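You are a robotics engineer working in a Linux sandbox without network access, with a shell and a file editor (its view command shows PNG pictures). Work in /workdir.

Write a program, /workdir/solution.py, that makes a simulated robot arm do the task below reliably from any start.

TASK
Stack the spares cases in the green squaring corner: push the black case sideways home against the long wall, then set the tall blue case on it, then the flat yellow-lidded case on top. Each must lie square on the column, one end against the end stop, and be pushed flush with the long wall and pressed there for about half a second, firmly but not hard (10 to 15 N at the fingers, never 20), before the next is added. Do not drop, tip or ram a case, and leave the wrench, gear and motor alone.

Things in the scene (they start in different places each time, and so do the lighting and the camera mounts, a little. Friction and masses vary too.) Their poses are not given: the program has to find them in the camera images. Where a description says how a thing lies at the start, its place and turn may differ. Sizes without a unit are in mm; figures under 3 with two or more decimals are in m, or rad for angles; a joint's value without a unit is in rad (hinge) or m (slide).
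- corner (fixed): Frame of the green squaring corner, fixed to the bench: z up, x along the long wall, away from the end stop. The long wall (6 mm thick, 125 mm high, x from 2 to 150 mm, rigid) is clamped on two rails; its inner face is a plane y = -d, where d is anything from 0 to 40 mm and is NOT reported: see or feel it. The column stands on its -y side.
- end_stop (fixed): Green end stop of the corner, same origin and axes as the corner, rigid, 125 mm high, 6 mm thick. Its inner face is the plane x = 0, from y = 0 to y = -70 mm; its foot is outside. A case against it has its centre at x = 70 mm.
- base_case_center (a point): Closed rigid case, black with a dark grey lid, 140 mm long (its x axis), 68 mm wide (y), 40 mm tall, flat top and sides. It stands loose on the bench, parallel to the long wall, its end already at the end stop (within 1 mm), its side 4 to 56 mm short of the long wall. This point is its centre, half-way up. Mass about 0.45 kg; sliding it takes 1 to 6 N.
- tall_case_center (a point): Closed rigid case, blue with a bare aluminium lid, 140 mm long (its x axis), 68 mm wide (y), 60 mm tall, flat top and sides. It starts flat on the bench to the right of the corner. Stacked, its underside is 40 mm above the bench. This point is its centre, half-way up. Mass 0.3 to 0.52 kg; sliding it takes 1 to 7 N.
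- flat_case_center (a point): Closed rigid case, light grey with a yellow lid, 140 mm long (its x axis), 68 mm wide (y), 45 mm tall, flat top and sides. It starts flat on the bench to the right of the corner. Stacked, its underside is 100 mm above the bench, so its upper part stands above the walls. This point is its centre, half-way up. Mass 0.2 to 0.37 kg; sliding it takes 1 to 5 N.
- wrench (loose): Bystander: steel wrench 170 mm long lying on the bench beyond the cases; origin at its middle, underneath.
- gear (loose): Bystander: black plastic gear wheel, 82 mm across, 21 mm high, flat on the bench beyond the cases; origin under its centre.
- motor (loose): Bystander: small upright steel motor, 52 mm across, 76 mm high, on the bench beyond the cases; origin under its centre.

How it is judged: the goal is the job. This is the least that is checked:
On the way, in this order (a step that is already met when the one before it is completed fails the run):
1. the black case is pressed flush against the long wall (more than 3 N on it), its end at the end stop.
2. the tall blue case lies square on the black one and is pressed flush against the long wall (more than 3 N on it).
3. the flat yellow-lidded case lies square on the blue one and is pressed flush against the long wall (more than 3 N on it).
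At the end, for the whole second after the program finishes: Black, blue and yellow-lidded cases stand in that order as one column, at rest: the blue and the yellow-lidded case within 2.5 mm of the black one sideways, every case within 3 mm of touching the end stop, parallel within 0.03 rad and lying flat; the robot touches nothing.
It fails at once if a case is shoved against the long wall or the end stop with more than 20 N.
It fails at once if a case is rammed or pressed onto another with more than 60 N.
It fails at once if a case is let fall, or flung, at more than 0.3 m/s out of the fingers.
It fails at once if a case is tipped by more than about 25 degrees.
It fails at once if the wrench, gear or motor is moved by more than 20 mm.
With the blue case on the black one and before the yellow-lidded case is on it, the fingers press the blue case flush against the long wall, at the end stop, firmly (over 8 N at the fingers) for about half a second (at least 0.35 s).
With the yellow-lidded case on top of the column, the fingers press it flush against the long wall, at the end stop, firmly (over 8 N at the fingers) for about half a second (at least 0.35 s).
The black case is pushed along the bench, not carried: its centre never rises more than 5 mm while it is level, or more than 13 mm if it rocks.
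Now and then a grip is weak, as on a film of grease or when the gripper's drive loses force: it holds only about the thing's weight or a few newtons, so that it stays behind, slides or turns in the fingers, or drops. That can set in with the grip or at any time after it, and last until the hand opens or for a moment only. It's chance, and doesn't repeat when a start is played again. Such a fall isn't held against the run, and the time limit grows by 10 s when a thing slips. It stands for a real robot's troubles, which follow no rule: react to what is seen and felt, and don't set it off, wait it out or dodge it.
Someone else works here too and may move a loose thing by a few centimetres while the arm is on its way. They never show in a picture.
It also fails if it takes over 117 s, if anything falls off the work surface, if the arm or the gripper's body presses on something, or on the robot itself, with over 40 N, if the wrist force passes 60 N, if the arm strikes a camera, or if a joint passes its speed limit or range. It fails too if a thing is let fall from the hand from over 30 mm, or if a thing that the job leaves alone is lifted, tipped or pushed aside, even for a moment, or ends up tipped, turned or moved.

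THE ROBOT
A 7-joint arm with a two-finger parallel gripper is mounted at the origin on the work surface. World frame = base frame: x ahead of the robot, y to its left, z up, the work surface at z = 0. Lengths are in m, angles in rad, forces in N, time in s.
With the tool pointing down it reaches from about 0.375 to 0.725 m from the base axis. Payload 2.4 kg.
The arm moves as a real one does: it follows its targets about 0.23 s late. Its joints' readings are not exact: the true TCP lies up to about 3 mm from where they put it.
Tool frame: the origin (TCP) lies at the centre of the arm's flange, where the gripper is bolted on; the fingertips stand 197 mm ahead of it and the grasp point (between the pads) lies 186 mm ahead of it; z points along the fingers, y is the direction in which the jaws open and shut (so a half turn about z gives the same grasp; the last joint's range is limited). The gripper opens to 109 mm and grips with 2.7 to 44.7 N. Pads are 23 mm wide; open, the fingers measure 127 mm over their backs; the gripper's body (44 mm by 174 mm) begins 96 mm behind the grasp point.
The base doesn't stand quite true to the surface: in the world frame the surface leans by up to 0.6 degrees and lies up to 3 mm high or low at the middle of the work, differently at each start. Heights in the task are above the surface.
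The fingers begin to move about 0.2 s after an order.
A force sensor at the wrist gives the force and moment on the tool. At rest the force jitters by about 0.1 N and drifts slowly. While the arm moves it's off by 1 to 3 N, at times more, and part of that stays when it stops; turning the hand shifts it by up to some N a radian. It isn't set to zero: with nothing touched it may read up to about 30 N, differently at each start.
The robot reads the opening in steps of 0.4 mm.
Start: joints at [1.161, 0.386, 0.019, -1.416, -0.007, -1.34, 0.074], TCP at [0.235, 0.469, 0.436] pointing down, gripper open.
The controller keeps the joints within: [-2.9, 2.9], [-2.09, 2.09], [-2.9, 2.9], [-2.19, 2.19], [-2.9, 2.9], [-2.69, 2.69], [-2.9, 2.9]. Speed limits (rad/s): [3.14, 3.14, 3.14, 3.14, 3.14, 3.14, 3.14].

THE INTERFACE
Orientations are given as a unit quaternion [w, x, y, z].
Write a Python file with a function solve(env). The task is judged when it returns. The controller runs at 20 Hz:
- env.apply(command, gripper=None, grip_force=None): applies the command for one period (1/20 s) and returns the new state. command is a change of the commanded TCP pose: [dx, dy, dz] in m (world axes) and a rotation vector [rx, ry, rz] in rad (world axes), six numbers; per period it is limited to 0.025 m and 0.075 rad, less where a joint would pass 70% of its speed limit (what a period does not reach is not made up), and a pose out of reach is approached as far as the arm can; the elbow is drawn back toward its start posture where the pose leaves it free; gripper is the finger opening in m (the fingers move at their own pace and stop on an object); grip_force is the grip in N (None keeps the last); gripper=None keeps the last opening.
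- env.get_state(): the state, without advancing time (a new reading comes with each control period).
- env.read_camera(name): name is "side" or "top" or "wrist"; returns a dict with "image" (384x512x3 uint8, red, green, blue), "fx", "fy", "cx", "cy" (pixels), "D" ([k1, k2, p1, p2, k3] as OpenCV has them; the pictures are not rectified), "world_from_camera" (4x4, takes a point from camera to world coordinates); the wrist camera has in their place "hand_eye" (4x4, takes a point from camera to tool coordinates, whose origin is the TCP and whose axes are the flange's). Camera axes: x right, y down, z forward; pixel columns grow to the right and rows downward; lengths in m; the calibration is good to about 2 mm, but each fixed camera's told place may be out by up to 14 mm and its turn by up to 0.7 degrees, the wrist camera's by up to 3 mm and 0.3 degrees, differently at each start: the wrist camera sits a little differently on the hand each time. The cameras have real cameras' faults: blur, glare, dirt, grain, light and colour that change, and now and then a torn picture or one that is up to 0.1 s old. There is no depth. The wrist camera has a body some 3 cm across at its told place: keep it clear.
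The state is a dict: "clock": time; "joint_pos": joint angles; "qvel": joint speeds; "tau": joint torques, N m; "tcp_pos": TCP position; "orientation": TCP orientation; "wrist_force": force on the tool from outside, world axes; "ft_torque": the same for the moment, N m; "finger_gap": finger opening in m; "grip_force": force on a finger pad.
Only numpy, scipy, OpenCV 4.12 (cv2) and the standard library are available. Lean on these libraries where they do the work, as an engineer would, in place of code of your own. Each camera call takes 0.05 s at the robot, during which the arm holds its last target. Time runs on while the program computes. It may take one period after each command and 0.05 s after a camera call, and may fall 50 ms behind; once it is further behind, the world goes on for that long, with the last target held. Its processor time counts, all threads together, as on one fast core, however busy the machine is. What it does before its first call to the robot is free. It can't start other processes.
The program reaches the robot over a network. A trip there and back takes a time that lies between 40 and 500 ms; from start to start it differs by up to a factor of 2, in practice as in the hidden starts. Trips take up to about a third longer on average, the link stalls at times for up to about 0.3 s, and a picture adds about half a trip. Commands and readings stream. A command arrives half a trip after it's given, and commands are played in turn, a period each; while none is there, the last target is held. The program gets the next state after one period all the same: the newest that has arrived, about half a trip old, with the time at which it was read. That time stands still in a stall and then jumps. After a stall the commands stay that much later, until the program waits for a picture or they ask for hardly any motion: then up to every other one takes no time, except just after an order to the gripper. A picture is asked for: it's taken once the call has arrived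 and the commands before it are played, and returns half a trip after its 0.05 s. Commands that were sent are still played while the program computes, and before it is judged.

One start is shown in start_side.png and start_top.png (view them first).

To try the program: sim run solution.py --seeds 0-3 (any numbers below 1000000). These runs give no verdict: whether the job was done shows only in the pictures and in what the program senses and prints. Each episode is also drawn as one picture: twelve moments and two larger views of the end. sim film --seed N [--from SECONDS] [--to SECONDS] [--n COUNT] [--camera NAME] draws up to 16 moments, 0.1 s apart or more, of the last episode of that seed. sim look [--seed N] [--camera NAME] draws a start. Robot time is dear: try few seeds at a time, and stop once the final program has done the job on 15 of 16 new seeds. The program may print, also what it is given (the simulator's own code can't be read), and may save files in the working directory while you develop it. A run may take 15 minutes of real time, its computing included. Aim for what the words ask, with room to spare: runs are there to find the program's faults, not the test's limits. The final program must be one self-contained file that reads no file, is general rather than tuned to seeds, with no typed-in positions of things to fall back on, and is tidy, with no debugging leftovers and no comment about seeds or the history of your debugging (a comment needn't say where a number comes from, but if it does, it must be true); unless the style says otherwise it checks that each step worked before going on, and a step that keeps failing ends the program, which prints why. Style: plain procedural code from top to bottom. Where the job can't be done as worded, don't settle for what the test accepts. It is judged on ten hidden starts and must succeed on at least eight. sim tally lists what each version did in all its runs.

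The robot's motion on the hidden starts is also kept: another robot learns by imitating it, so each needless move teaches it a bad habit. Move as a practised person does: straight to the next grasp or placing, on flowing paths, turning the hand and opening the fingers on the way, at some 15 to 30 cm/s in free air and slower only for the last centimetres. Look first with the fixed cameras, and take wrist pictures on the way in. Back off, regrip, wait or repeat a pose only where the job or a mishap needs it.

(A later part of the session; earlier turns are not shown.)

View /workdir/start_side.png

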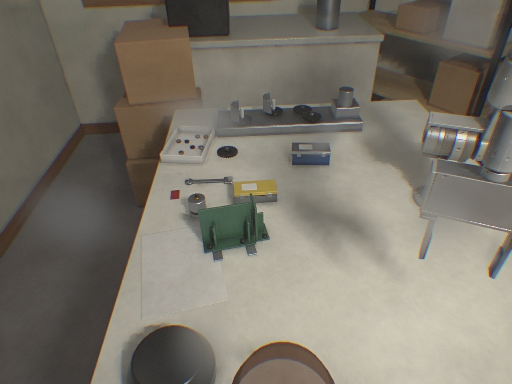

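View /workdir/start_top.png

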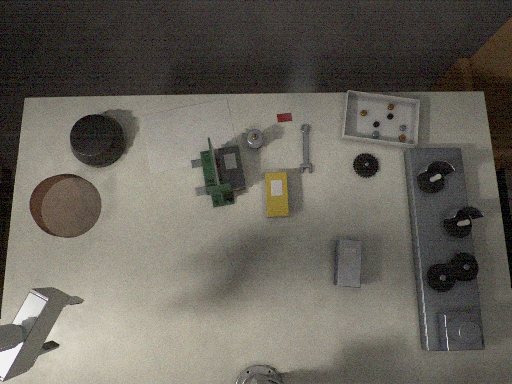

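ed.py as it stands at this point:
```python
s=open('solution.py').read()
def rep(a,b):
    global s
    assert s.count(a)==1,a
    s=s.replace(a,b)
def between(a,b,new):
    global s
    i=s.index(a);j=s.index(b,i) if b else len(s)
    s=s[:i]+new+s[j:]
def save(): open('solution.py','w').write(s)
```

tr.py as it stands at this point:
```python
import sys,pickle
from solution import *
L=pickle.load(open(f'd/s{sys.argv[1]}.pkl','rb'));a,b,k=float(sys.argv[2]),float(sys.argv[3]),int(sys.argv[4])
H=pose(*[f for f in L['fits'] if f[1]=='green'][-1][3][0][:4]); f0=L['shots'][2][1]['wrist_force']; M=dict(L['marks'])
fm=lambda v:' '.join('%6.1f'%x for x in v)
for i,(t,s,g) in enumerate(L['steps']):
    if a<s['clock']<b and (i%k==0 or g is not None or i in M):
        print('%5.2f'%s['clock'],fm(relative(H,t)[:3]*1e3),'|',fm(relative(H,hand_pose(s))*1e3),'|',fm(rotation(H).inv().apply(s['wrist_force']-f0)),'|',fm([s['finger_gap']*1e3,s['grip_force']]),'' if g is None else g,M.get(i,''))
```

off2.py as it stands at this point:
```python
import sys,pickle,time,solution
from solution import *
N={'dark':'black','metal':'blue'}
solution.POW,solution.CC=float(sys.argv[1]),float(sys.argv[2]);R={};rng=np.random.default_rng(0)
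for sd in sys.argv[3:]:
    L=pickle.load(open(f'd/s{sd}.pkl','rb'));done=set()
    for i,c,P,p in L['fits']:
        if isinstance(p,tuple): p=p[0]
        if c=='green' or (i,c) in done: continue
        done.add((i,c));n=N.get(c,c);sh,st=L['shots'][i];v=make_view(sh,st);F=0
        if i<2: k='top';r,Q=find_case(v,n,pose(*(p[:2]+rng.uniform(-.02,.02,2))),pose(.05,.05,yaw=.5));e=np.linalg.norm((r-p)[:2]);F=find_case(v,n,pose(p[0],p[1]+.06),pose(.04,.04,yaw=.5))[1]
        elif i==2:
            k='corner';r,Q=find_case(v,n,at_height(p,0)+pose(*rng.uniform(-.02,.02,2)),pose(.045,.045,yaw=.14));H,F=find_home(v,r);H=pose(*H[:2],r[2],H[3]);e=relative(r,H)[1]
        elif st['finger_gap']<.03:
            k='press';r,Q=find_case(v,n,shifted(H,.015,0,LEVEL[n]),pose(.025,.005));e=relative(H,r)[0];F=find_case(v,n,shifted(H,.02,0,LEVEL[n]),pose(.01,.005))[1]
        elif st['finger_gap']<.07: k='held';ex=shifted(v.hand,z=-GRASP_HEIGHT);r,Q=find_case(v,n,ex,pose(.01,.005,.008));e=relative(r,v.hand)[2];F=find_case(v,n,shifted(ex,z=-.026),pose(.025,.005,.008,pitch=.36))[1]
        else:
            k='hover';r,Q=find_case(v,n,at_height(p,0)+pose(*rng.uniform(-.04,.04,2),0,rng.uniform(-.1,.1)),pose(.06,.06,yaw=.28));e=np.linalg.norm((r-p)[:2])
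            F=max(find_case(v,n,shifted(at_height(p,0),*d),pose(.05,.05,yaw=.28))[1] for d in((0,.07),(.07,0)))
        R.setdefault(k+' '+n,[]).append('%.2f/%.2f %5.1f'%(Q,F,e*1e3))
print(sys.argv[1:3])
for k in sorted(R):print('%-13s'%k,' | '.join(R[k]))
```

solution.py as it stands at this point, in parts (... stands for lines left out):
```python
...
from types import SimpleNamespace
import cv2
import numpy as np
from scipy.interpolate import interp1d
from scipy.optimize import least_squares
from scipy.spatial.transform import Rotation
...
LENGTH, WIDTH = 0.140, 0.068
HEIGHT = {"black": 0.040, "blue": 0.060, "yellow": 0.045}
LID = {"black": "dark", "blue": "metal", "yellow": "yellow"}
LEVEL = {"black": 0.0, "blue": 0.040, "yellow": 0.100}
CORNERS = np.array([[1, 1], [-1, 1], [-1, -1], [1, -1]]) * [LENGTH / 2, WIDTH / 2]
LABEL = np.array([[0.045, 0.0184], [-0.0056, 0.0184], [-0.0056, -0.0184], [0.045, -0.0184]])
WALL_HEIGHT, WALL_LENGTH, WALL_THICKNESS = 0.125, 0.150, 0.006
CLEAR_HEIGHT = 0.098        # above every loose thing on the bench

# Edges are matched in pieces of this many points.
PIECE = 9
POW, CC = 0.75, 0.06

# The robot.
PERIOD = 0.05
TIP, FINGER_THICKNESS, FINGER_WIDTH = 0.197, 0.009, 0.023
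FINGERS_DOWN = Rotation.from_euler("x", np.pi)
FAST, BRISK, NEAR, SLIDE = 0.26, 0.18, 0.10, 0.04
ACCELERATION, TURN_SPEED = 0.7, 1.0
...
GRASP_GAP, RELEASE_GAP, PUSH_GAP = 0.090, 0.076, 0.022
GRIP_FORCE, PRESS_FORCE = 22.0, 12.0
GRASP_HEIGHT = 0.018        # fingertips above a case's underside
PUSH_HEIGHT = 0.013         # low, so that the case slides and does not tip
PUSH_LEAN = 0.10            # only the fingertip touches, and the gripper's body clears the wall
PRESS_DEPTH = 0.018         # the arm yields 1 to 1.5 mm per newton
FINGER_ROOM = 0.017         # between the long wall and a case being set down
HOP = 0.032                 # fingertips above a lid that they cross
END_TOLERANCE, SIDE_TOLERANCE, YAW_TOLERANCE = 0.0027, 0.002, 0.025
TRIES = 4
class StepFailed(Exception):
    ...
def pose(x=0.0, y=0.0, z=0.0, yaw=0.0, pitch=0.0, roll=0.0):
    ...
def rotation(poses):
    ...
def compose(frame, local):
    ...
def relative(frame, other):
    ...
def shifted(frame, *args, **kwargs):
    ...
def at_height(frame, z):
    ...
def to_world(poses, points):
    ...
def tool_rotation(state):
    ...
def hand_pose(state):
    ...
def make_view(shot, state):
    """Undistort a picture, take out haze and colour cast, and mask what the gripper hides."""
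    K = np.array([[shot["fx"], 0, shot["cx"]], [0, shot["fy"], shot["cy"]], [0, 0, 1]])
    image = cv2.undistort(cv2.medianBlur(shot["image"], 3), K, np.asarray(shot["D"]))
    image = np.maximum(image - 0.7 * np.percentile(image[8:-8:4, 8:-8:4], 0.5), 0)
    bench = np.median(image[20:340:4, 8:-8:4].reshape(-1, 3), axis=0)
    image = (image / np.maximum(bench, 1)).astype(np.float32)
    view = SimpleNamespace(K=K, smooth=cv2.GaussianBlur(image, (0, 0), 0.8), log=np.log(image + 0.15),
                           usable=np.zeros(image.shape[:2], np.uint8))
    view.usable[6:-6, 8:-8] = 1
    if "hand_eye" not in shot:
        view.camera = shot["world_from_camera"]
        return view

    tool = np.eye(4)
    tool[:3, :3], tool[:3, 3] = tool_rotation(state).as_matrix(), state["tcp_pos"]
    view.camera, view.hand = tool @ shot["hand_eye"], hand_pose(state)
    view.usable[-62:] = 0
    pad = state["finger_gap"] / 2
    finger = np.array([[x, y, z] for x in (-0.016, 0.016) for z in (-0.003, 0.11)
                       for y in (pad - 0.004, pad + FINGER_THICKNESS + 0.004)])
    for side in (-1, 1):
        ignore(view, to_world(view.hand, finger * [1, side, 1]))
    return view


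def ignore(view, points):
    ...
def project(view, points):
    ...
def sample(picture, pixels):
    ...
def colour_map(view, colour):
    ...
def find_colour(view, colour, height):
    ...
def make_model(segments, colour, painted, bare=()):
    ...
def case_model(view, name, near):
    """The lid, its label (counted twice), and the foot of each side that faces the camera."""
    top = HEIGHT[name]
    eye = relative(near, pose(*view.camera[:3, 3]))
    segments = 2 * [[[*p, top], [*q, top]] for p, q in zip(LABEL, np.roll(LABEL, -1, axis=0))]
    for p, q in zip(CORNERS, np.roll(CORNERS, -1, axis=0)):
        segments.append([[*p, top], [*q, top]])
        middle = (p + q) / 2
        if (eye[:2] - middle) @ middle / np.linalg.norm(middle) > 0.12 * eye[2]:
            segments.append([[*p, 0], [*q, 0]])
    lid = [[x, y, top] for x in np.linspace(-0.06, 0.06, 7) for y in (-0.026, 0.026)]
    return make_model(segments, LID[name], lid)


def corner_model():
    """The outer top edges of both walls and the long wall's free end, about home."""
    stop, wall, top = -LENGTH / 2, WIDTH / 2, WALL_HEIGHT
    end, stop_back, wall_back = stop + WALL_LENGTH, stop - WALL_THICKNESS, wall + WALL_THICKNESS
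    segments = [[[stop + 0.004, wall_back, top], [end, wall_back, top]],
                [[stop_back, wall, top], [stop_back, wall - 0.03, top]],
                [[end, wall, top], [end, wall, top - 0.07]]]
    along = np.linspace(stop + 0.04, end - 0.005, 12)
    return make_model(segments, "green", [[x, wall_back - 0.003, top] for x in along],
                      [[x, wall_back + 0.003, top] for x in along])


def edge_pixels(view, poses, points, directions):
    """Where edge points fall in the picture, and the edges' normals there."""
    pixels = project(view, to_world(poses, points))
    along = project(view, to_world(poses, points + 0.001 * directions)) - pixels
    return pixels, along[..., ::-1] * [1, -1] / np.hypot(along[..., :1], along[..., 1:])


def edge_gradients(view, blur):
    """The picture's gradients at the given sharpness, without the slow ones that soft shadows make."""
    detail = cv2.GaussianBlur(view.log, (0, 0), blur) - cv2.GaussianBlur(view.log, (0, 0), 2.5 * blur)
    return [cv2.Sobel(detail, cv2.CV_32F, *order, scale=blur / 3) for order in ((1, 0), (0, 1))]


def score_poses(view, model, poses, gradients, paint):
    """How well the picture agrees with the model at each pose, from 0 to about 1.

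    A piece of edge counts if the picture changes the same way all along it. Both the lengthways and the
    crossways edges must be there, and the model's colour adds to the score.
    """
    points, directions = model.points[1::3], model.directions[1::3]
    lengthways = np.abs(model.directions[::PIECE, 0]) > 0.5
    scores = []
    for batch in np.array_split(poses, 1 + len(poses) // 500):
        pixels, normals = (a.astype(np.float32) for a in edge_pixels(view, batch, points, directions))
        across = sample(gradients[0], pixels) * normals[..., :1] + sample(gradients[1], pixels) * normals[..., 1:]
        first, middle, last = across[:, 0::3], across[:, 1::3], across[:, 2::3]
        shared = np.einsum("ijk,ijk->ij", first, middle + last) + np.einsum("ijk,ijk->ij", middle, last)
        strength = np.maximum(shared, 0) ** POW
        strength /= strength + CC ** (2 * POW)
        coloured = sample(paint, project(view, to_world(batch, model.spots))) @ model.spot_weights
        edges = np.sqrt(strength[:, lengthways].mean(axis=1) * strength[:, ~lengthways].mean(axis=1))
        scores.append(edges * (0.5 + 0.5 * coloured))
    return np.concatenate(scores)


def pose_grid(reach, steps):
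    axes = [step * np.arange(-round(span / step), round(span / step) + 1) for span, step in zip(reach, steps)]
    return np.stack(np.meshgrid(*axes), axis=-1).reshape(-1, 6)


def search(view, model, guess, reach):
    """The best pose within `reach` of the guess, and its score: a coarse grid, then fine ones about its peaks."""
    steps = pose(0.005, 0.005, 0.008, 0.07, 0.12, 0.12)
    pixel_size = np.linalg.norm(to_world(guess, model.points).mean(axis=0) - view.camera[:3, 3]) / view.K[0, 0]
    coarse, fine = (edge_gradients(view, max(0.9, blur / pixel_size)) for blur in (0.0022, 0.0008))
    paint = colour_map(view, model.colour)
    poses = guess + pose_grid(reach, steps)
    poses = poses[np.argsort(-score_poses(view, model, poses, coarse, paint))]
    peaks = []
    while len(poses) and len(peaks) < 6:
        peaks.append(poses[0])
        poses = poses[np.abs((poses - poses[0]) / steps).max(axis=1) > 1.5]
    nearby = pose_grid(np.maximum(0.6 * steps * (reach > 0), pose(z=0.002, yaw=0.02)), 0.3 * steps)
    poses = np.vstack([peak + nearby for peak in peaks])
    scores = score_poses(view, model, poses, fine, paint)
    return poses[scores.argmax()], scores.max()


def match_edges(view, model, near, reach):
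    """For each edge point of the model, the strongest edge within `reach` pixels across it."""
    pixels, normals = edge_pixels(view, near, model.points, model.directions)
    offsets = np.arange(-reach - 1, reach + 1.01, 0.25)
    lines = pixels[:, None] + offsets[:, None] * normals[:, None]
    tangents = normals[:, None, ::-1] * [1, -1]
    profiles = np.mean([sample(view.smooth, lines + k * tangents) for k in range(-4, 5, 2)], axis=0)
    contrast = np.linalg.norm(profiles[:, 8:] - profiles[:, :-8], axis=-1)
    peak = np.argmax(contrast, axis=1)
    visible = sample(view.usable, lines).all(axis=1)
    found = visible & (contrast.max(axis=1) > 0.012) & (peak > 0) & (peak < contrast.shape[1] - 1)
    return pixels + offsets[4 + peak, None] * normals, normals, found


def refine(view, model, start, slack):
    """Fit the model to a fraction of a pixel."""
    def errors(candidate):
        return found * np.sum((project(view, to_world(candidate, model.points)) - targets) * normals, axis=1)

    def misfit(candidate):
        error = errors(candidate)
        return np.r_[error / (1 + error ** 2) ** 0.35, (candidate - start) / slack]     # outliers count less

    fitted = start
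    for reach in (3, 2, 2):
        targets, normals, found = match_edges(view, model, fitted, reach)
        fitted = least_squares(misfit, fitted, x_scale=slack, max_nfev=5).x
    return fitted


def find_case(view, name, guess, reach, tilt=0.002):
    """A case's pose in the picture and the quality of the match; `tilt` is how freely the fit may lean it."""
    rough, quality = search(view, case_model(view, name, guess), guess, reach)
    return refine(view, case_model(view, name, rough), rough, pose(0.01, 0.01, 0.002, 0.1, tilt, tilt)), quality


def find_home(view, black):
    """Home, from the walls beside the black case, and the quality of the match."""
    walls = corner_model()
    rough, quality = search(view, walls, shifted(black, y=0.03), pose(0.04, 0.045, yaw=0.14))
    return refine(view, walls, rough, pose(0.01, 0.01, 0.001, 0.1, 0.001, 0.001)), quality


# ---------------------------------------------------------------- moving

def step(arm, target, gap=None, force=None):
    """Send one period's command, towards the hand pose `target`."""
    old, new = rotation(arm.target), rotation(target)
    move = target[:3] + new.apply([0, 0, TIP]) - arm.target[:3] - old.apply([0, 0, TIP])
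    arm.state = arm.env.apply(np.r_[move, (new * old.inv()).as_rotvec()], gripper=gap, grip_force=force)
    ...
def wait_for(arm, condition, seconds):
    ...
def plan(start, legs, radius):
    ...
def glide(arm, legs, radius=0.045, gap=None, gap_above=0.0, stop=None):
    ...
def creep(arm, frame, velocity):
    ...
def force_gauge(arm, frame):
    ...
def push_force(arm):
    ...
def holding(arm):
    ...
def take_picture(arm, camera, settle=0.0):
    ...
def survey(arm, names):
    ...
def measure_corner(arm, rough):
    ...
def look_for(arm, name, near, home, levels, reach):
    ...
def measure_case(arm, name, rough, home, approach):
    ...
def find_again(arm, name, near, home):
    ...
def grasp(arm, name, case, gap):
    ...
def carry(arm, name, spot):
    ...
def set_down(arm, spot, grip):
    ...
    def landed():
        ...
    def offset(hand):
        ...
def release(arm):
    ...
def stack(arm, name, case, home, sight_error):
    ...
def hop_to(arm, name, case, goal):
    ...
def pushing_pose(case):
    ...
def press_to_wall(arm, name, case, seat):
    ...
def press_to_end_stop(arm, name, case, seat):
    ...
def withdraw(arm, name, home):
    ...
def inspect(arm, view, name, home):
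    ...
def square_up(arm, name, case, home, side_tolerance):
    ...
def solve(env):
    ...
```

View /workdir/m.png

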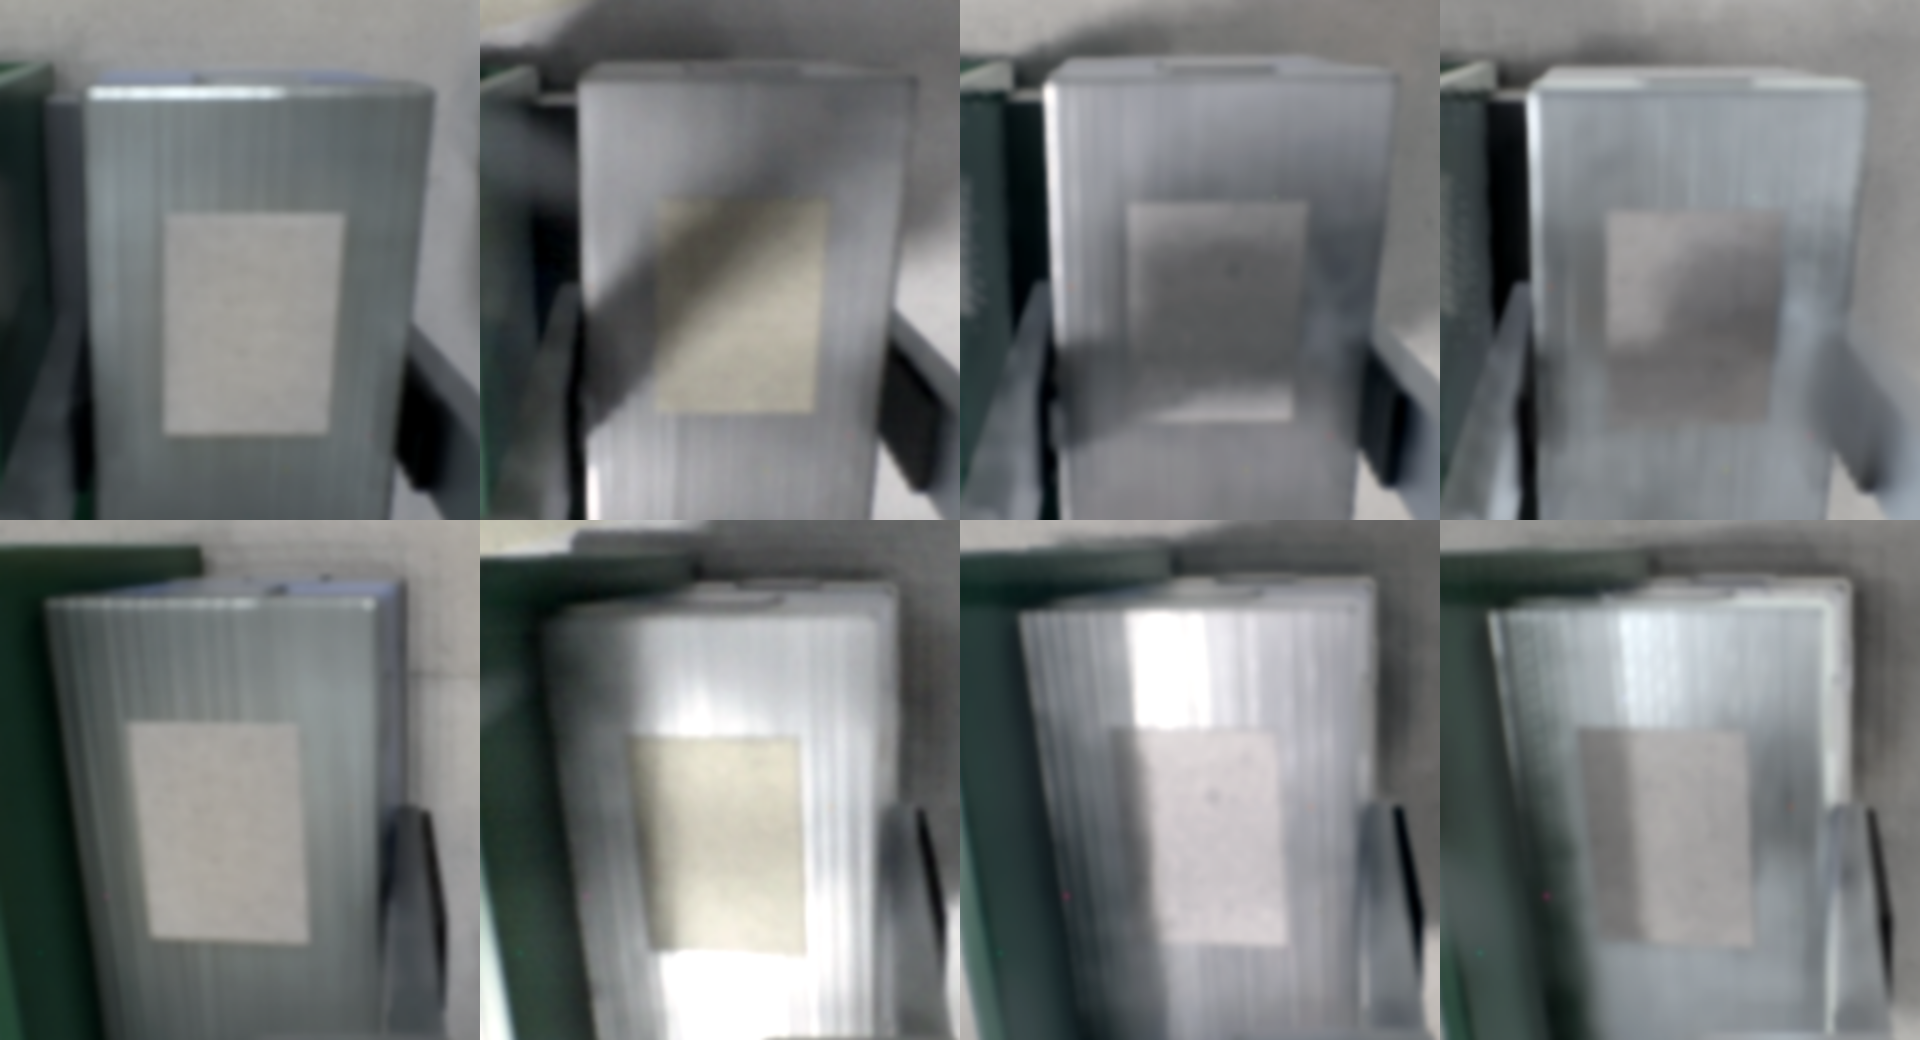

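```bash
cd /workdir; python3 - <<'E'
from ed import *
rep('''    view = SimpleNamespace(K=K, smooth=cv2.GaussianBlur(image, (0, 0), 0.8), log=np.log(image + 0.15),
                           usable=np.zeros(image.shape[:2], np.uint8))
''','''    view = SimpleNamespace(K=K, log=np.log(image + 0.15), usable=np.zeros(image.shape[:2], np.uint8))
    # Edges are sought with hue exaggerated: shadows and the streaks of brushed metal differ only in brightness.
    view.vivid = cv2.transform(2 * np.sqrt(image + 0.05), HUE_GAIN * np.eye(3) - (HUE_GAIN - 1) / 3)
''')
rep("cv2.GaussianBlur(view.log, (0, 0), blur) - cv2.GaussianBlur(view.log,","cv2.GaussianBlur(view.vivid, (0, 0), blur) - cv2.GaussianBlur(view.vivid,")
rep("    profiles = np.mean([sample(view.smooth,","    smooth = cv2.GaussianBlur(view.vivid, (0, 0), 0.8)\n    profiles = np.mean([sample(smooth,")
rep("POW, CC = 0.75, 0.06\n","POW, CC = 1, 0.06\nHUE_GAIN = 5.0\nFACE=.12\n")
rep("> 0.12 * eye[2]","> FACE * eye[2]")
between("def corner_model","def edge_pixels",'''def corner_model():
    """The top edges of both walls and the long wall's free end, about home."""
    stop, wall, top = -LENGTH / 2, WIDTH / 2, WALL_HEIGHT
    end = stop + WALL_LENGTH

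    def lines(depth):
        """Along the top of the long wall and of the end stop, `depth` behind their inner faces."""
        return [[[stop + 0.01, wall + depth, top], [end, wall + depth, top]],
                [[stop - depth, wall, top], [stop - depth, wall - 0.03, top]]]

    def spots(depth):
        return [spot for a, b in lines(depth) for spot in np.linspace(a, b, 10)[2:-1]]

    segments = lines(0) + lines(WALL_THICKNESS) + [[[end, wall, top], [end, wall, top - 0.07]]]
    return make_model(segments, "green", spots(WALL_THICKNESS / 2), spots(1.5 * WALL_THICKNESS))


''')
save()
E
sed -i 's/^solution.POW,solution.CC=float(sys.argv\[1\]),float(sys.argv\[2\])/exec(sys.argv[1],solution.__dict__)/' off2.py
export OMP_NUM_THREADS=1; k=0; for a in "HUE_GAIN=4;CC=.1" "HUE_GAIN=8;CC=.15" "HUE_GAIN=8;CC=.15;FACE=.05" "HUE_GAIN=14;CC=.25"; do k=$((k+1)); python3 off2.py $a - 1 2 3 5 6 7 8 > "o_$k.txt" & done; wait; cat o_*.txt; rm o_*.txt
```

```text
['HUE_GAIN=4;CC=.1', '-']
corner black  0.75/0.82  25.0 | 0.58/0.77  38.0 | 0.76/0.74  21.5 | 0.67/0.93  45.7 | 0.52/0.74  29.1 | 0.68/0.77  20.3 | 0.64/0.54  49.3
held blue     0.52/0.39  25.0 | 0.52/0.40  17.6 | 0.50/0.34  13.6 | 0.51/0.41  15.3 | 0.53/0.41  19.4 | 0.38/0.34  24.9 | 0.41/0.32  18.3
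held yellow   0.74/0.72  30.0 | 0.76/0.70  14.5 | 0.74/0.69  18.2 | 0.70/0.66  15.4 | 0.73/0.72  15.3 | 0.77/0.75  16.2 | 0.77/0.73  21.1
hover blue    0.81/0.37   0.3 | 0.47/0.19   1.7 | 0.56/0.33   0.1 | 0.69/0.40   0.1 | 0.51/0.32   0.7 | 0.61/0.33   0.2 | 0.53/0.32   0.5
hover yellow  0.97/0.41   0.1 | 0.93/0.39   0.1 | 0.96/0.40   0.3 | 0.96/0.40   0.3 | 0.95/0.43   0.4 | 0.97/0.39   0.1 | 0.98/0.43   0.1
press black   0.64/0.33  -1.4 | 0.69/0.51  -1.8 | 0.72/0.45   2.2 | 0.66/0.40   2.9 | 0.70/0.48  -3.9 | 0.73/0.43  -0.2 | 0.75/0.45  -1.0
press blue    0.66/0.48  -0.1 | 0.54/0.43  -0.3 | 0.44/0.38  -1.9 | 0.60/0.41   2.1 | 0.63/0.43  -4.5 | 0.64/0.49  -4.4 | 0.46/0.45  -1.5 | 0.43/0.39  -1.4
press yellow  0.81/0.69   1.1 | 0.82/0.74   2.0 | 0.81/0.47  -1.1 | 0.78/0.46   1.5 | 0.74/0.44  -0.2 | 0.81/0.55   1.3 | 0.80/0.48  -0.2
top black     0.69/0.44   0.6 | 0.68/0.55   1.1 | 0.71/0.52   0.6 | 0.69/0.50   1.4 | 0.83/0.58   1.0 | 0.84/0.60   1.0 | 0.72/0.46   0.8
top blue      0.84/0.39   0.6 | 0.85/0.56   1.2 | 0.87/0.43   0.6 | 0.86/0.46   0.3 | 0.81/0.46   1.1 | 0.80/0.34   0.2 | 0.81/0.46   0.4
top yellow    0.99/0.55   0.0 | 1.00/0.53   0.2 | 0.99/0.50   0.8 | 0.99/0.48   0.4 | 0.99/0.55   0.4 | 0.98/0.50   0.2 | 0.99/0.53   0.3
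['HUE_GAIN=8;CC=.15', '-']
corner black  0.68/0.81  24.9 | 0.48/0.74  38.0 | 0.67/0.75  21.5 | 0.59/0.89  45.9 | 0.46/0.69  28.8 | 0.65/0.73  20.2 | 0.57/0.54  49.1
held blue     0.46/0.33  13.1 | 0.44/0.36  17.1 | 0.42/0.28  13.4 | 0.48/0.35  15.1 | 0.53/0.42  19.6 | 0.41/0.29  14.8 | 0.43/0.33  17.9
held yellow   0.77/0.77  29.4 | 0.77/0.74  19.4 | 0.76/0.73  18.4 | 0.69/0.69  29.9 | 0.78/0.74  25.2 | 0.80/0.71  24.2 | 0.79/0.73  17.9
hover blue    0.71/0.33   0.2 | 0.42/0.17   1.8 | 0.46/0.29   0.5 | 0.65/0.36   0.7 | 0.54/0.29   0.7 | 0.56/0.30   0.4 | 0.53/0.30   0.7
hover yellow  0.98/0.43   0.1 | 0.95/0.40   0.1 | 0.98/0.41   0.4 | 0.97/0.42   0.3 | 0.97/0.45   0.4 | 0.99/0.42   0.1 | 0.99/0.45   0.1
press black   0.63/0.32   0.2 | 0.59/0.45  -1.8 | 0.68/0.43   2.8 | 0.69/0.38   1.0 | 0.67/0.43  -4.2 | 0.72/0.42   0.1 | 0.73/0.44  -0.1
press blue    0.61/0.43  -0.0 | 0.51/0.38   0.0 | 0.38/0.38  26.3 | 0.57/0.40   0.5 | 0.59/0.36  -5.4 | 0.63/0.45  -5.1 | 0.42/0.40  -1.5 | 0.50/0.32  -1.2
press yellow  0.82/0.73   5.6 | 0.82/0.77   2.1 | 0.78/0.48   2.8 | 0.79/0.61   2.1 | 0.76/0.46  -1.6 | 0.80/0.59   5.2 | 0.81/0.56   0.1
top black     0.65/0.42   0.5 | 0.67/0.58   1.0 | 0.67/0.46   0.3 | 0.66/0.43   2.1 | 0.80/0.60   1.6 | 0.80/0.54   0.3 | 0.71/0.42   0.4
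top blue      0.79/0.35   0.8 | 0.79/0.54   1.9 | 0.83/0.41   0.5 | 0.87/0.47   0.5 | 0.81/0.46   0.6 | 0.76/0.32   0.3 | 0.83/0.46   0.4
top yellow    0.99/0.58   1.5 | 1.00/0.56   0.2 | 1.00/0.50   0.9 | 1.00/0.52   0.5 | 1.00/0.59   0.4 | 0.99/0.53   0.2 | 1.00/0.57   0.3
['HUE_GAIN=8;CC=.15;FACE=.05', '-']
corner black  0.68/0.81  24.9 | 0.48/0.74  38.0 | 0.67/0.75  21.5 | 0.59/0.89  45.9 | 0.46/0.69  28.8 | 0.65/0.73  20.2 | 0.56/0.54  49.1
held blue     0.47/0.34  13.6 | 0.46/0.36  16.8 | 0.43/0.29  12.8 | 0.50/0.38  15.3 | 0.54/0.42  19.7 | 0.42/0.32  14.8 | 0.45/0.35  17.8
held yellow   0.77/0.77  29.8 | 0.77/0.75  19.1 | 0.75/0.73  21.6 | 0.70/0.69  29.5 | 0.77/0.74  29.8 | 0.78/0.71  20.7 | 0.78/0.73  17.9
hover blue    0.71/0.33   0.2 | 0.42/0.17   1.8 | 0.45/0.29   0.6 | 0.65/0.36   0.7 | 0.53/0.29   0.7 | 0.56/0.30   0.4 | 0.53/0.30   0.7
hover yellow  0.98/0.42   0.1 | 0.95/0.40   0.1 | 0.97/0.41   0.4 | 0.97/0.42   0.3 | 0.96/0.45   0.4 | 0.99/0.42   0.1 | 0.99/0.45   0.1
press black   0.62/0.33  -0.3 | 0.74/0.44   1.6 | 0.67/0.44   2.7 | 0.68/0.35   0.5 | 0.67/0.43  -4.2 | 0.72/0.42   0.3 | 0.72/0.44  -0.3
press blue    0.60/0.42  -0.0 | 0.51/0.37   0.2 | 0.38/0.37  26.4 | 0.55/0.39   0.5 | 0.55/0.35  -5.3 | 0.60/0.41  -5.0 | 0.42/0.40  -0.6 | 0.47/0.30  -1.2
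press yellow  0.82/0.69   3.3 | 0.82/0.75   2.1 | 0.77/0.47   2.5 | 0.79/0.59  -0.2 | 0.75/0.46  -0.4 | 0.80/0.56   2.8 | 0.82/0.52   0.4
top black     0.65/0.42   0.5 | 0.61/0.58   1.1 | 0.67/0.46   0.3 | 0.61/0.43   2.1 | 0.73/0.59   1.3 | 0.79/0.52   0.5 | 0.67/0.41   0.7
top blue      0.79/0.35   0.8 | 0.79/0.52   2.3 | 0.82/0.39   1.0 | 0.86/0.47   0.2 | 0.81/0.43   0.3 | 0.76/0.32   0.3 | 0.83/0.46   0.7
top yellow    0.99/0.56   1.4 | 1.00/0.56   0.2 | 0.99/0.50   0.9 | 1.00/0.52   1.1 | 1.00/0.58   1.0 | 0.99/0.49   0.2 | 1.00/0.57   0.7
['HUE_GAIN=14;CC=.25', '-']
corner black  0.56/0.79  25.0 | 0.34/0.67  37.9 | 0.50/0.71  21.6 | 0.47/0.82  45.8 | 0.37/0.60  29.2 | 0.59/0.69  20.2 | 0.46/0.46  49.1
held blue     0.41/0.26  12.0 | 0.40/0.30  15.7 | 0.34/0.23  12.4 | 0.44/0.30  14.4 | 0.50/0.36  19.8 | 0.36/0.26  14.3 | 0.41/0.29  17.8
held yellow   0.78/0.78  29.7 | 0.77/0.75  19.4 | 0.76/0.72  18.4 | 0.69/0.69  20.9 | 0.79/0.74  25.1 | 0.78/0.71  16.7 | 0.80/0.73  18.3
hover blue    0.56/0.28   0.2 | 0.35/0.14   1.2 | 0.37/0.23   1.3 | 0.56/0.29   1.1 | 0.49/0.22   0.9 | 0.48/0.26   0.4 | 0.47/0.25   0.6
hover yellow  0.99/0.43   0.1 | 0.95/0.41   0.1 | 0.98/0.42   0.3 | 0.98/0.42   0.3 | 0.97/0.46   0.4 | 0.99/0.42   0.1 | 0.99/0.46   0.1
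press black   0.60/0.28   0.6 | 0.63/0.41   1.7 | 0.63/0.41   0.8 | 0.61/0.35   1.5 | 0.63/0.44  -3.8 | 0.69/0.40  -0.4 | 0.68/0.41   0.2
press blue    0.53/0.41   0.2 | 0.44/0.32   0.4 | 0.34/0.33  26.5 | 0.53/0.37   0.8 | 0.57/0.38  -5.3 | 0.61/0.40  -4.9 | 0.37/0.30  -1.3 | 0.43/0.29  -1.2
press yellow  0.82/0.74   1.2 | 0.82/0.78   2.2 | 0.80/0.49   2.7 | 0.80/0.65   1.7 | 0.75/0.44  -3.4 | 0.80/0.60   2.5 | 0.82/0.54  -0.1
top black     0.59/0.39   0.4 | 0.60/0.54   1.7 | 0.62/0.45   0.9 | 0.62/0.36   2.3 | 0.77/0.58   1.2 | 0.74/0.45   0.6 | 0.67/0.38   1.0
top blue      0.71/0.29   0.7 | 0.72/0.49   2.3 | 0.73/0.33   0.6 | 0.85/0.46   0.7 | 0.76/0.46   1.3 | 0.68/0.28   0.5 | 0.82/0.45   0.6
top yellow    0.99/0.58   0.7 | 1.00/0.56   0.2 | 1.00/0.50   0.9 | 1.00/0.52   0.6 | 1.00/0.60   0.4 | 0.99/0.54   0.2 | 1.00/0.57   0.4
```

```bash
cd /workdir; python3 - <<'E'
from ed import *
between("def edge_gradients","def score_poses",'''def edge_gradients(view, blur):
    """The picture's gradients without those of soft shadows, scaled to near 1 on the crest of a clear edge."""
    detail = cv2.GaussianBlur(view.vivid, (0, 0), blur) - cv2.GaussianBlur(view.vivid, (0, 0), 3 * blur)
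    gx, gy = (cv2.Sobel(detail, cv2.CV_32F, *order, scale=blur / 3) for order in ((1, 0), (0, 1)))
    size = 2 * round(2.5 * blur) + 1
    crest = cv2.dilate(cv2.transform(gx * gx + gy * gy, np.ones((1, 3))), np.ones((size, size), np.uint8))
    scale = (view.usable / np.sqrt(crest + FAINT_EDGE ** 2))[..., None]
    return gx * scale, gy * scale


''')
between("        strength = np.maximum(shared","        coloured =","        strength = np.maximum(shared / 3, 0) ** POW\n")
rep("POW, CC = 1, 0.06\n","POW, FAINT_EDGE = 1, 0.06\n")
rep("for reach in (3, 2, 2)","for reach in (5, 3, 2)")
rep('''    return refine(view, case_model(view, name, rough), rough, pose(0.01, 0.01, 0.002,''','''    return refine(view, case_model(view, name, rough), rough, pose(0.01, 0.01, 0.003,''')
between("def find_home","# ---------------------------------------------------------------- moving",'''def find_expected(find, expected, unexpected):
    """The result of `find` for the expected (guess, reach), unless the other one matches clearly better."""
    likely, unlikely = find(*expected), find(*unexpected)
    return unlikely if unlikely[1] > 1.25 * likely[1] else likely


def find_home(view, black):
    """Home, from the walls beside the black case, and the quality of the match."""
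    walls = corner_model()
    beside = shifted(black, y=0.03)
    home, quality = search(view, walls, beside, pose(y=0.035))
    elsewhere, other_quality = search(view, walls, beside, pose(0.045, 0.05, yaw=0.21))
    undisturbed = other_quality < 1.25 * quality
    home = refine(view, walls, home if undisturbed else elsewhere, pose(0.01, 0.01, 0.001, 0.1, 0.001, 0.001))
    if undisturbed:     # then the black case itself shows best where the end stop is
        _, gap, _, yaw, _, _ = relative(black, home)
        home = shifted(black, -0.0008, gap, yaw=yaw / 2)
    return at_height(home, black[2]), max(quality, other_quality)


''')
between("def find_expected","def find_home","")
rep("    poses = guess + pose_grid(reach, steps)\n","    poses = guess + pose_grid(reach, steps, guess[3])\n")
rep("0.3 * steps)\n","0.3 * steps, guess[3])\n")
between("def pose_grid","def search",'''def pose_grid(reach, steps, yaw):
    """A grid of changes of pose, its x and y axes turned by `yaw`."""
    axes = [step * np.arange(-round(span / step), round(span / step) + 1) for span, step in zip(reach, steps)]
    grid = np.stack(np.meshgrid(*axes), axis=-1).reshape(-1, 6)
    grid[:, :3] = to_world(pose(yaw=yaw), grid[:, :3])
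    return grid


''')
save()
E
export OMP_NUM_THREADS=1; k=0; for a in "HUE_GAIN=4;FAINT_EDGE=.06" "HUE_GAIN=6;FAINT_EDGE=.06;FACE=.05" "HUE_GAIN=6;FAINT_EDGE=.03;FACE=.05" "HUE_GAIN=6;FAINT_EDGE=.08;POW=.6"; do k=$((k+1)); python3 off2.py $a - 1 2 3 5 6 7 8 > "o_$k.txt" & done; wait; cat o_*.txt; rm o_*.txt
```

```text
['HUE_GAIN=4;FAINT_EDGE=.06', '-']
corner black  0.47/0.51  25.0 | 0.39/0.41  38.0 | 0.50/0.53  21.4 | 0.47/0.55  46.1 | 0.34/0.44  31.1 | 0.46/0.51  20.3 | 0.45/0.34  49.3
held blue     0.27/0.22  25.5 | 0.19/0.25  17.5 | 0.23/0.20  13.6 | 0.20/0.23  31.4 | 0.18/0.17  19.9 | 0.21/0.23  15.2 | 0.16/0.15  18.5
held yellow   0.39/0.33  14.2 | 0.47/0.27  14.5 | 0.44/0.28  13.2 | 0.44/0.29  15.3 | 0.37/0.31  15.4 | 0.44/0.31  15.9 | 0.45/0.33  17.0
hover blue    0.59/0.27   0.3 | 0.29/0.15   1.9 | 0.35/0.23   0.1 | 0.40/0.20   1.1 | 0.35/0.20   1.1 | 0.46/0.22   0.2 | 0.34/0.20   0.5
hover yellow  0.69/0.34   0.1 | 0.71/0.35   0.1 | 0.72/0.35   0.3 | 0.61/0.35   0.3 | 0.69/0.32   0.4 | 0.68/0.36   0.1 | 0.81/0.37   0.1
press black   0.40/0.22  -0.2 | 0.45/0.21   1.5 | 0.45/0.23  -0.0 | 0.39/0.12   0.7 | 0.36/0.20   0.1 | 0.42/0.24  -0.8 | 0.41/0.21  -0.3
press blue    0.37/0.24  -0.2 | 0.26/0.16  -0.3 | 0.25/0.13  -1.8 | 0.39/0.24   0.2 | 0.36/0.22  -0.6 | 0.37/0.20  -0.4 | 0.24/0.18  -2.1 | 0.22/0.16  -0.9
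press yellow  0.47/0.26   1.0 | 0.51/0.27   2.0 | 0.52/0.28  -1.0 | 0.48/0.26   2.0 | 0.50/0.24   0.5 | 0.54/0.26   0.7 | 0.53/0.32   0.4
top black     0.41/0.18   1.1 | 0.37/0.17   0.9 | 0.42/0.22   1.7 | 0.39/0.21   0.8 | 0.51/0.22   0.2 | 0.46/0.18   0.4 | 0.45/0.24   1.1
top blue      0.44/0.20   0.4 | 0.45/0.22   1.5 | 0.54/0.26   0.7 | 0.51/0.23   0.9 | 0.45/0.18   1.6 | 0.51/0.21   0.1 | 0.50/0.25   0.0
top yellow    0.66/0.20   1.2 | 0.70/0.21   0.2 | 0.68/0.21   0.7 | 0.71/0.19   0.5 | 0.72/0.22   0.5 | 0.60/0.20   0.2 | 0.71/0.21   0.3
['HUE_GAIN=6;FAINT_EDGE=.06;FACE=.05', '-']
corner black  0.47/0.53  24.9 | 0.39/0.45  38.0 | 0.50/0.56  21.4 | 0.47/0.53  46.1 | 0.31/0.42  31.1 | 0.45/0.47  20.2 | 0.45/0.34  49.3
held blue     0.26/0.22  13.7 | 0.19/0.23  16.9 | 0.23/0.23  12.9 | 0.21/0.23  31.6 | 0.18/0.17  19.8 | 0.22/0.22  14.9 | 0.20/0.16  18.0
held yellow   0.44/0.33  14.2 | 0.47/0.28  14.5 | 0.45/0.29  13.2 | 0.44/0.32  15.2 | 0.37/0.35  15.6 | 0.44/0.31  15.7 | 0.44/0.34  17.2
hover blue    0.59/0.26   0.2 | 0.33/0.15   1.8 | 0.35/0.24   0.2 | 0.43/0.21   0.1 | 0.37/0.19   1.2 | 0.47/0.25   0.2 | 0.41/0.21   1.0
hover yellow  0.69/0.32   0.1 | 0.72/0.36   0.1 | 0.67/0.36   0.4 | 0.60/0.35   0.3 | 0.69/0.33   0.4 | 0.68/0.37   0.2 | 0.78/0.37   0.1
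press black   0.35/0.21  -0.6 | 0.42/0.20   1.5 | 0.43/0.22   0.0 | 0.36/0.11   0.4 | 0.32/0.19   0.1 | 0.40/0.24  -0.2 | 0.41/0.19  -0.2
press blue    0.37/0.24  -0.2 | 0.27/0.18   0.1 | 0.23/0.13  -1.2 | 0.35/0.22   0.3 | 0.32/0.19  -0.8 | 0.34/0.19  -0.6 | 0.23/0.17  -0.7 | 0.24/0.16  -1.1
press yellow  0.42/0.25   1.1 | 0.43/0.24   2.0 | 0.47/0.25  -0.8 | 0.43/0.24   2.1 | 0.44/0.21   0.6 | 0.48/0.23   0.7 | 0.49/0.29   0.3
top black     0.42/0.18   1.2 | 0.31/0.15   0.9 | 0.42/0.23   1.5 | 0.36/0.21   0.9 | 0.38/0.20   1.2 | 0.44/0.17   0.6 | 0.43/0.23   1.8
top blue      0.46/0.21   0.9 | 0.43/0.19   2.5 | 0.52/0.24   0.4 | 0.49/0.22   1.3 | 0.44/0.17   1.2 | 0.53/0.22   0.2 | 0.53/0.25   0.4
top yellow    0.61/0.20   0.4 | 0.70/0.21   0.2 | 0.63/0.20   0.9 | 0.68/0.18   1.4 | 0.68/0.21   1.1 | 0.60/0.19   1.0 | 0.72/0.21   0.8
['HUE_GAIN=6;FAINT_EDGE=.03;FACE=.05', '-']
corner black  0.48/0.55  24.9 | 0.41/0.47  38.0 | 0.53/0.59  21.4 | 0.49/0.54  46.1 | 0.34/0.43  31.1 | 0.48/0.48  20.2 | 0.48/0.36  49.3
held blue     0.28/0.24  35.0 | 0.20/0.24  16.9 | 0.24/0.25  12.9 | 0.23/0.24  31.6 | 0.19/0.19  19.8 | 0.24/0.24  14.9 | 0.21/0.19  18.0
held yellow   0.44/0.33  14.2 | 0.47/0.28  14.5 | 0.45/0.29  13.2 | 0.44/0.32  15.2 | 0.37/0.35  15.6 | 0.44/0.31  15.7 | 0.44/0.34  17.2
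hover blue    0.63/0.28   0.2 | 0.40/0.19   1.8 | 0.42/0.28   0.2 | 0.46/0.22   0.1 | 0.42/0.22   1.2 | 0.54/0.27   0.2 | 0.47/0.23   1.0
hover yellow  0.70/0.33   0.1 | 0.73/0.36   0.1 | 0.68/0.36   0.4 | 0.60/0.36   0.3 | 0.69/0.33   0.4 | 0.69/0.37   0.2 | 0.79/0.37   0.1
press black   0.35/0.22  -0.6 | 0.43/0.21   1.5 | 0.44/0.22   0.0 | 0.36/0.12   0.4 | 0.32/0.19   0.1 | 0.41/0.24  -0.2 | 0.42/0.20  -0.2
press blue    0.39/0.25  -0.2 | 0.28/0.19   0.1 | 0.25/0.14  -1.2 | 0.36/0.22   0.3 | 0.33/0.20  -0.8 | 0.35/0.20  -0.6 | 0.25/0.19  -0.7 | 0.26/0.17  -1.1
press yellow  0.42/0.26   1.1 | 0.43/0.24   2.0 | 0.47/0.26  -0.8 | 0.43/0.24   2.1 | 0.44/0.21   0.6 | 0.48/0.23   0.7 | 0.49/0.29   0.3
top black     0.43/0.18   1.2 | 0.31/0.15   0.9 | 0.42/0.23   1.5 | 0.37/0.22   0.9 | 0.39/0.20   1.2 | 0.45/0.18   0.6 | 0.44/0.24   1.8
top blue      0.47/0.23   0.9 | 0.44/0.19   2.5 | 0.54/0.26   0.4 | 0.50/0.23   1.3 | 0.45/0.18   1.2 | 0.55/0.26   0.2 | 0.55/0.26   0.4
top yellow    0.61/0.20   0.4 | 0.70/0.21   0.2 | 0.63/0.20   0.9 | 0.68/0.19   1.4 | 0.68/0.21   1.1 | 0.60/0.19   1.0 | 0.72/0.21   0.8
['HUE_GAIN=6;FAINT_EDGE=.08;POW=.6', '-']
corner black  0.56/0.64  24.9 | 0.51/0.56  38.0 | 0.59/0.67  21.4 | 0.56/0.66  45.7 | 0.42/0.51  31.1 | 0.55/0.59  20.2 | 0.55/0.43  49.3
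held blue     0.33/0.28  26.7 | 0.24/0.28  17.1 | 0.28/0.25  13.5 | 0.26/0.26  31.7 | 0.25/0.23  22.8 | 0.28/0.28  15.1 | 0.25/0.24  18.5
held yellow   0.45/0.41  14.2 | 0.51/0.37  14.5 | 0.49/0.36  13.3 | 0.48/0.35  15.2 | 0.42/0.40  15.2 | 0.47/0.38  15.9 | 0.49/0.40  17.0
hover blue    0.68/0.31   0.3 | 0.44/0.21   1.8 | 0.47/0.30   0.2 | 0.55/0.27   0.1 | 0.51/0.28   1.2 | 0.58/0.30   0.2 | 0.52/0.28   1.0
hover yellow  0.78/0.38   0.1 | 0.81/0.39   0.1 | 0.81/0.38   0.4 | 0.71/0.39   0.3 | 0.78/0.39   0.4 | 0.78/0.40   0.2 | 0.89/0.40   0.1
press black   0.43/0.27   0.1 | 0.51/0.26   1.5 | 0.51/0.29  -0.0 | 0.48/0.18   0.8 | 0.42/0.25   0.1 | 0.48/0.29  -0.8 | 0.50/0.27  -0.1
press blue    0.49/0.31  -0.1 | 0.37/0.24  -0.1 | 0.32/0.21  -1.5 | 0.44/0.26   0.3 | 0.44/0.28  -0.9 | 0.43/0.27  -0.7 | 0.34/0.25  -1.9 | 0.35/0.23  -1.0
press yellow  0.56/0.34   1.1 | 0.57/0.37   2.0 | 0.57/0.33  -0.9 | 0.53/0.29   2.1 | 0.55/0.29   0.5 | 0.60/0.31   0.7 | 0.59/0.36   0.3
top black     0.50/0.23   0.3 | 0.45/0.24   0.9 | 0.50/0.30   1.5 | 0.50/0.31   0.9 | 0.58/0.31   0.3 | 0.59/0.28   0.4 | 0.56/0.33   1.2
top blue      0.59/0.29   0.4 | 0.58/0.27   1.6 | 0.67/0.36   0.5 | 0.66/0.31   0.4 | 0.59/0.32   1.5 | 0.65/0.31   0.2 | 0.66/0.34   0.1
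top yellow    0.77/0.28   0.4 | 0.80/0.27   0.2 | 0.77/0.26   0.7 | 0.82/0.26   0.4 | 0.82/0.29   0.5 | 0.70/0.26   0.2 | 0.82/0.27   0.4
```

```bash
cd /workdir; python3 - <<'E'
from ed import *
rep("POW, FAINT_EDGE = 1, 0.06\nHUE_GAIN = 5.0\nFACE=.12\n","HUE_GAIN, FAINT_EDGE = 6.0, 0.05\n")
rep("> FACE * eye[2]","> 0.12 * eye[2]");rep("** POW","** 0.7")
save()
E
python3 tr.py 6 7 8.6 3; python3 tr.py 6 45.8 47 3;  python3 tr.py 5 38.5 40 3; sed -i 's/for i,c,P,(p,q) in L\[.fits.\]:/for i,c,P,p in L["fits"]:\n        p=p[0] if isinstance(p,tuple) else p/' off.py; OMP_NUM_THREADS=1 python3 off.py 6 8 5 7| grep -v "top\|hover"
```

View /workdir/m.png

```text
 7.11   -6.2  -34.8   14.9 |   -5.8  -54.3   13.6   -3.5    0.1   94.5 |   -1.1   -3.7   -1.1 |   22.1    1.5  
 7.28   -6.2  -32.9   15.1 |   -5.9  -54.1   13.7   -4.7    1.3   87.5 |   -0.9   -9.8   -1.3 |   21.7    4.7  
 7.42   -6.2  -32.8   15.1 |   -5.9  -53.8   13.8   -7.0    2.4   82.5 |   -1.3  -12.0   -1.6 |   21.3    6.0  
 7.93   -6.2  -32.9   15.1 |   -5.9  -47.8   14.3   -7.7    2.6   82.2 |   -1.3  -12.3   -0.0 |    9.3    6.0  pic
 8.02   -6.2  -35.2   15.1 |   -5.9  -47.7   14.3   -7.6    2.6   82.1 |   -1.4  -12.1   -0.0 |    9.3    6.0  
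 8.19   -5.8  -49.6   15.8 |   -5.9  -47.5   14.3   -7.4    2.6   82.1 |   -1.5  -12.3    0.7 |    8.9    6.0  
 8.34   -5.2  -70.3   29.3 |   -5.9  -47.4   14.3   -6.1    2.8   82.5 |   -2.1  -12.0    2.3 |    8.5    6.1  
 8.43   -5.3  -77.1   60.1 |   -5.9  -49.9   14.0   -4.4    4.1   83.2 |   -3.3  -11.3    3.5 |   13.6    6.1  
45.91   -6.2  -36.3  115.0 |   -5.4  -54.4  113.8   -5.0   -0.8   95.1 |    1.3   -3.1   -1.8 |   22.1    1.2  
46.58   -6.2  -36.5  115.0 |   -5.4  -50.9  114.3   -5.7    1.5   82.4 |    0.4  -12.0   -2.4 |   15.5    5.9  pic
46.73   -6.0  -41.8  115.2 |   -5.4  -50.8  114.3   -5.8    1.5   82.4 |    0.4  -12.0   -2.3 |   15.1    5.9  
46.89   -5.5  -60.5  118.1 |   -5.4  -50.8  114.3   -5.9    1.6   82.3 |    0.5  -12.1   -2.4 |   15.1    5.9  
38.62   -1.7  -36.0  115.8 |    0.3  -55.1  114.1   -5.0   -1.1   93.3 |   -0.1   -2.0   -1.3 |   22.1    0.5  
39.23   -1.7  -36.1  115.8 |    0.4  -53.6  114.5  -11.3    2.4   78.7 |   -1.6  -11.8   -2.6 |   19.4    5.9  pic
39.38   -1.6  -38.4  115.9 |    0.4  -53.5  114.5  -11.5    2.4   78.6 |   -1.4  -11.9   -2.8 |   19.4    5.9  
39.55   -1.1  -52.7  116.4 |    0.4  -53.4  114.5  -11.6    2.5   78.6 |   -1.4  -12.0   -2.9 |   19.0    5.9  
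39.69   -0.3  -72.0  131.4 |    0.4  -53.4  114.5  -11.6    2.4   78.6 |   -1.5  -12.1   -2.8 |   19.0    5.9  
39.86   -0.1  -76.0  160.3 |    0.5  -54.0  114.4   -9.0    2.7   79.0 |   -2.3  -11.2   -2.0 |   20.2    5.6  
39.99   -0.1  -76.0  177.7 |    1.0  -55.1  114.6   -7.3    1.9   90.6 |   -0.0   -1.9   -2.0 |   21.7    0.9  
seed 6
   corner black q 0.43 moved 0.4 391ms (([-0.8, 31.1,  0. , -1.3]), (0.5))
   press black q 0.41 moved 0.4 127ms (([ 0.1, -3.4,  3. ,  3.6]), 'false', (0.24))
   held blue q 0.25 moved 0.6 128ms [ 0.   1.2 25.  -4.5]
   press blue q 0.41 moved 24.6 124ms (([-0.8, -2. , 40.2, -1.7]), 'false', (0.26))
   press blue q 0.42 moved 0.5 121ms (([-0.6, -2.9, 40.6,  0.5]), 'false', (0.26))
   held yellow q 0.41 moved 0.4 115ms [-1.3  0.3 15.2  1.7]
   press yellow q 0.53 moved 1.2 123ms (([  0.6,  -3.6, 103.7,   1.7]), 'false', (0.27))
seed 8
   corner black q 0.50 moved 0.1 386ms (([-0.8, 49.3,  0. , -1.8]), (0.42))
   press black q 0.48 moved 0.9 120ms (([-0.1, -0.1,  1.7, -1. ]), 'false', (0.26))
   held blue q 0.25 moved 0.6 146ms [ 0.8 -1.3 18.5 -7.1]
   press blue q 0.34 moved 0.8 134ms (([-1. ,  1.8, 39.8, -2.6]), 'false', (0.22))
   held yellow q 0.48 moved 0.3 117ms [-0.9 -1.6 17.   1. ]
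   press yellow q 0.57 moved 0.6 123ms (([  0.3,   0.6, 102.5,   4.3]), 'false', (0.35))
seed 5
   corner black q 0.56 moved 0.3 432ms (([-0.8, 45.6,  0. ,  0.4]), (0.66))
   press black q 0.47 moved 1.0 123ms (([ 0.7, -0.5,  4.1,  1. ]), 'false', (0.17))
   held blue q 0.25 moved 4.2 139ms [ 5.5  1.3 31.7  1.1]
   press blue q 0.44 moved 0.2 130ms (([ 0.2, -0.9, 43.1,  0.6]), 'false', (0.25))
   held yellow q 0.47 moved 0.3 130ms [-0.4  0.2 15.2 -0.5]
   press yellow q 0.49 moved 1.0 129ms (([  2. ,  -1.7, 105.4,  -1. ]), 'false', (0.28))
seed 7
   corner black q 0.54 moved 0.3 383ms (([-0.8, 20.2,  0. , -2.7]), (0.55))
   press black q 0.46 moved 0.5 112ms (([-0.8,  0.9,  1.4,  3.6]), 'false', (0.28))
   held blue q 0.28 moved 0.2 152ms [ -2.1  -1.1  15.1 -12. ]
   press blue q 0.33 moved 1.0 122ms (([-2. ,  0.3, 39.9, -0. ]), 'false', (0.24))
   held yellow q 0.47 moved 0.5 112ms [ -1.5  -1.1  15.9 -12.4]
   press yellow q 0.58 moved 0.9 113ms (([  0.7,  -0.3, 103.6,   1.6]), 'false', (0.3))
```

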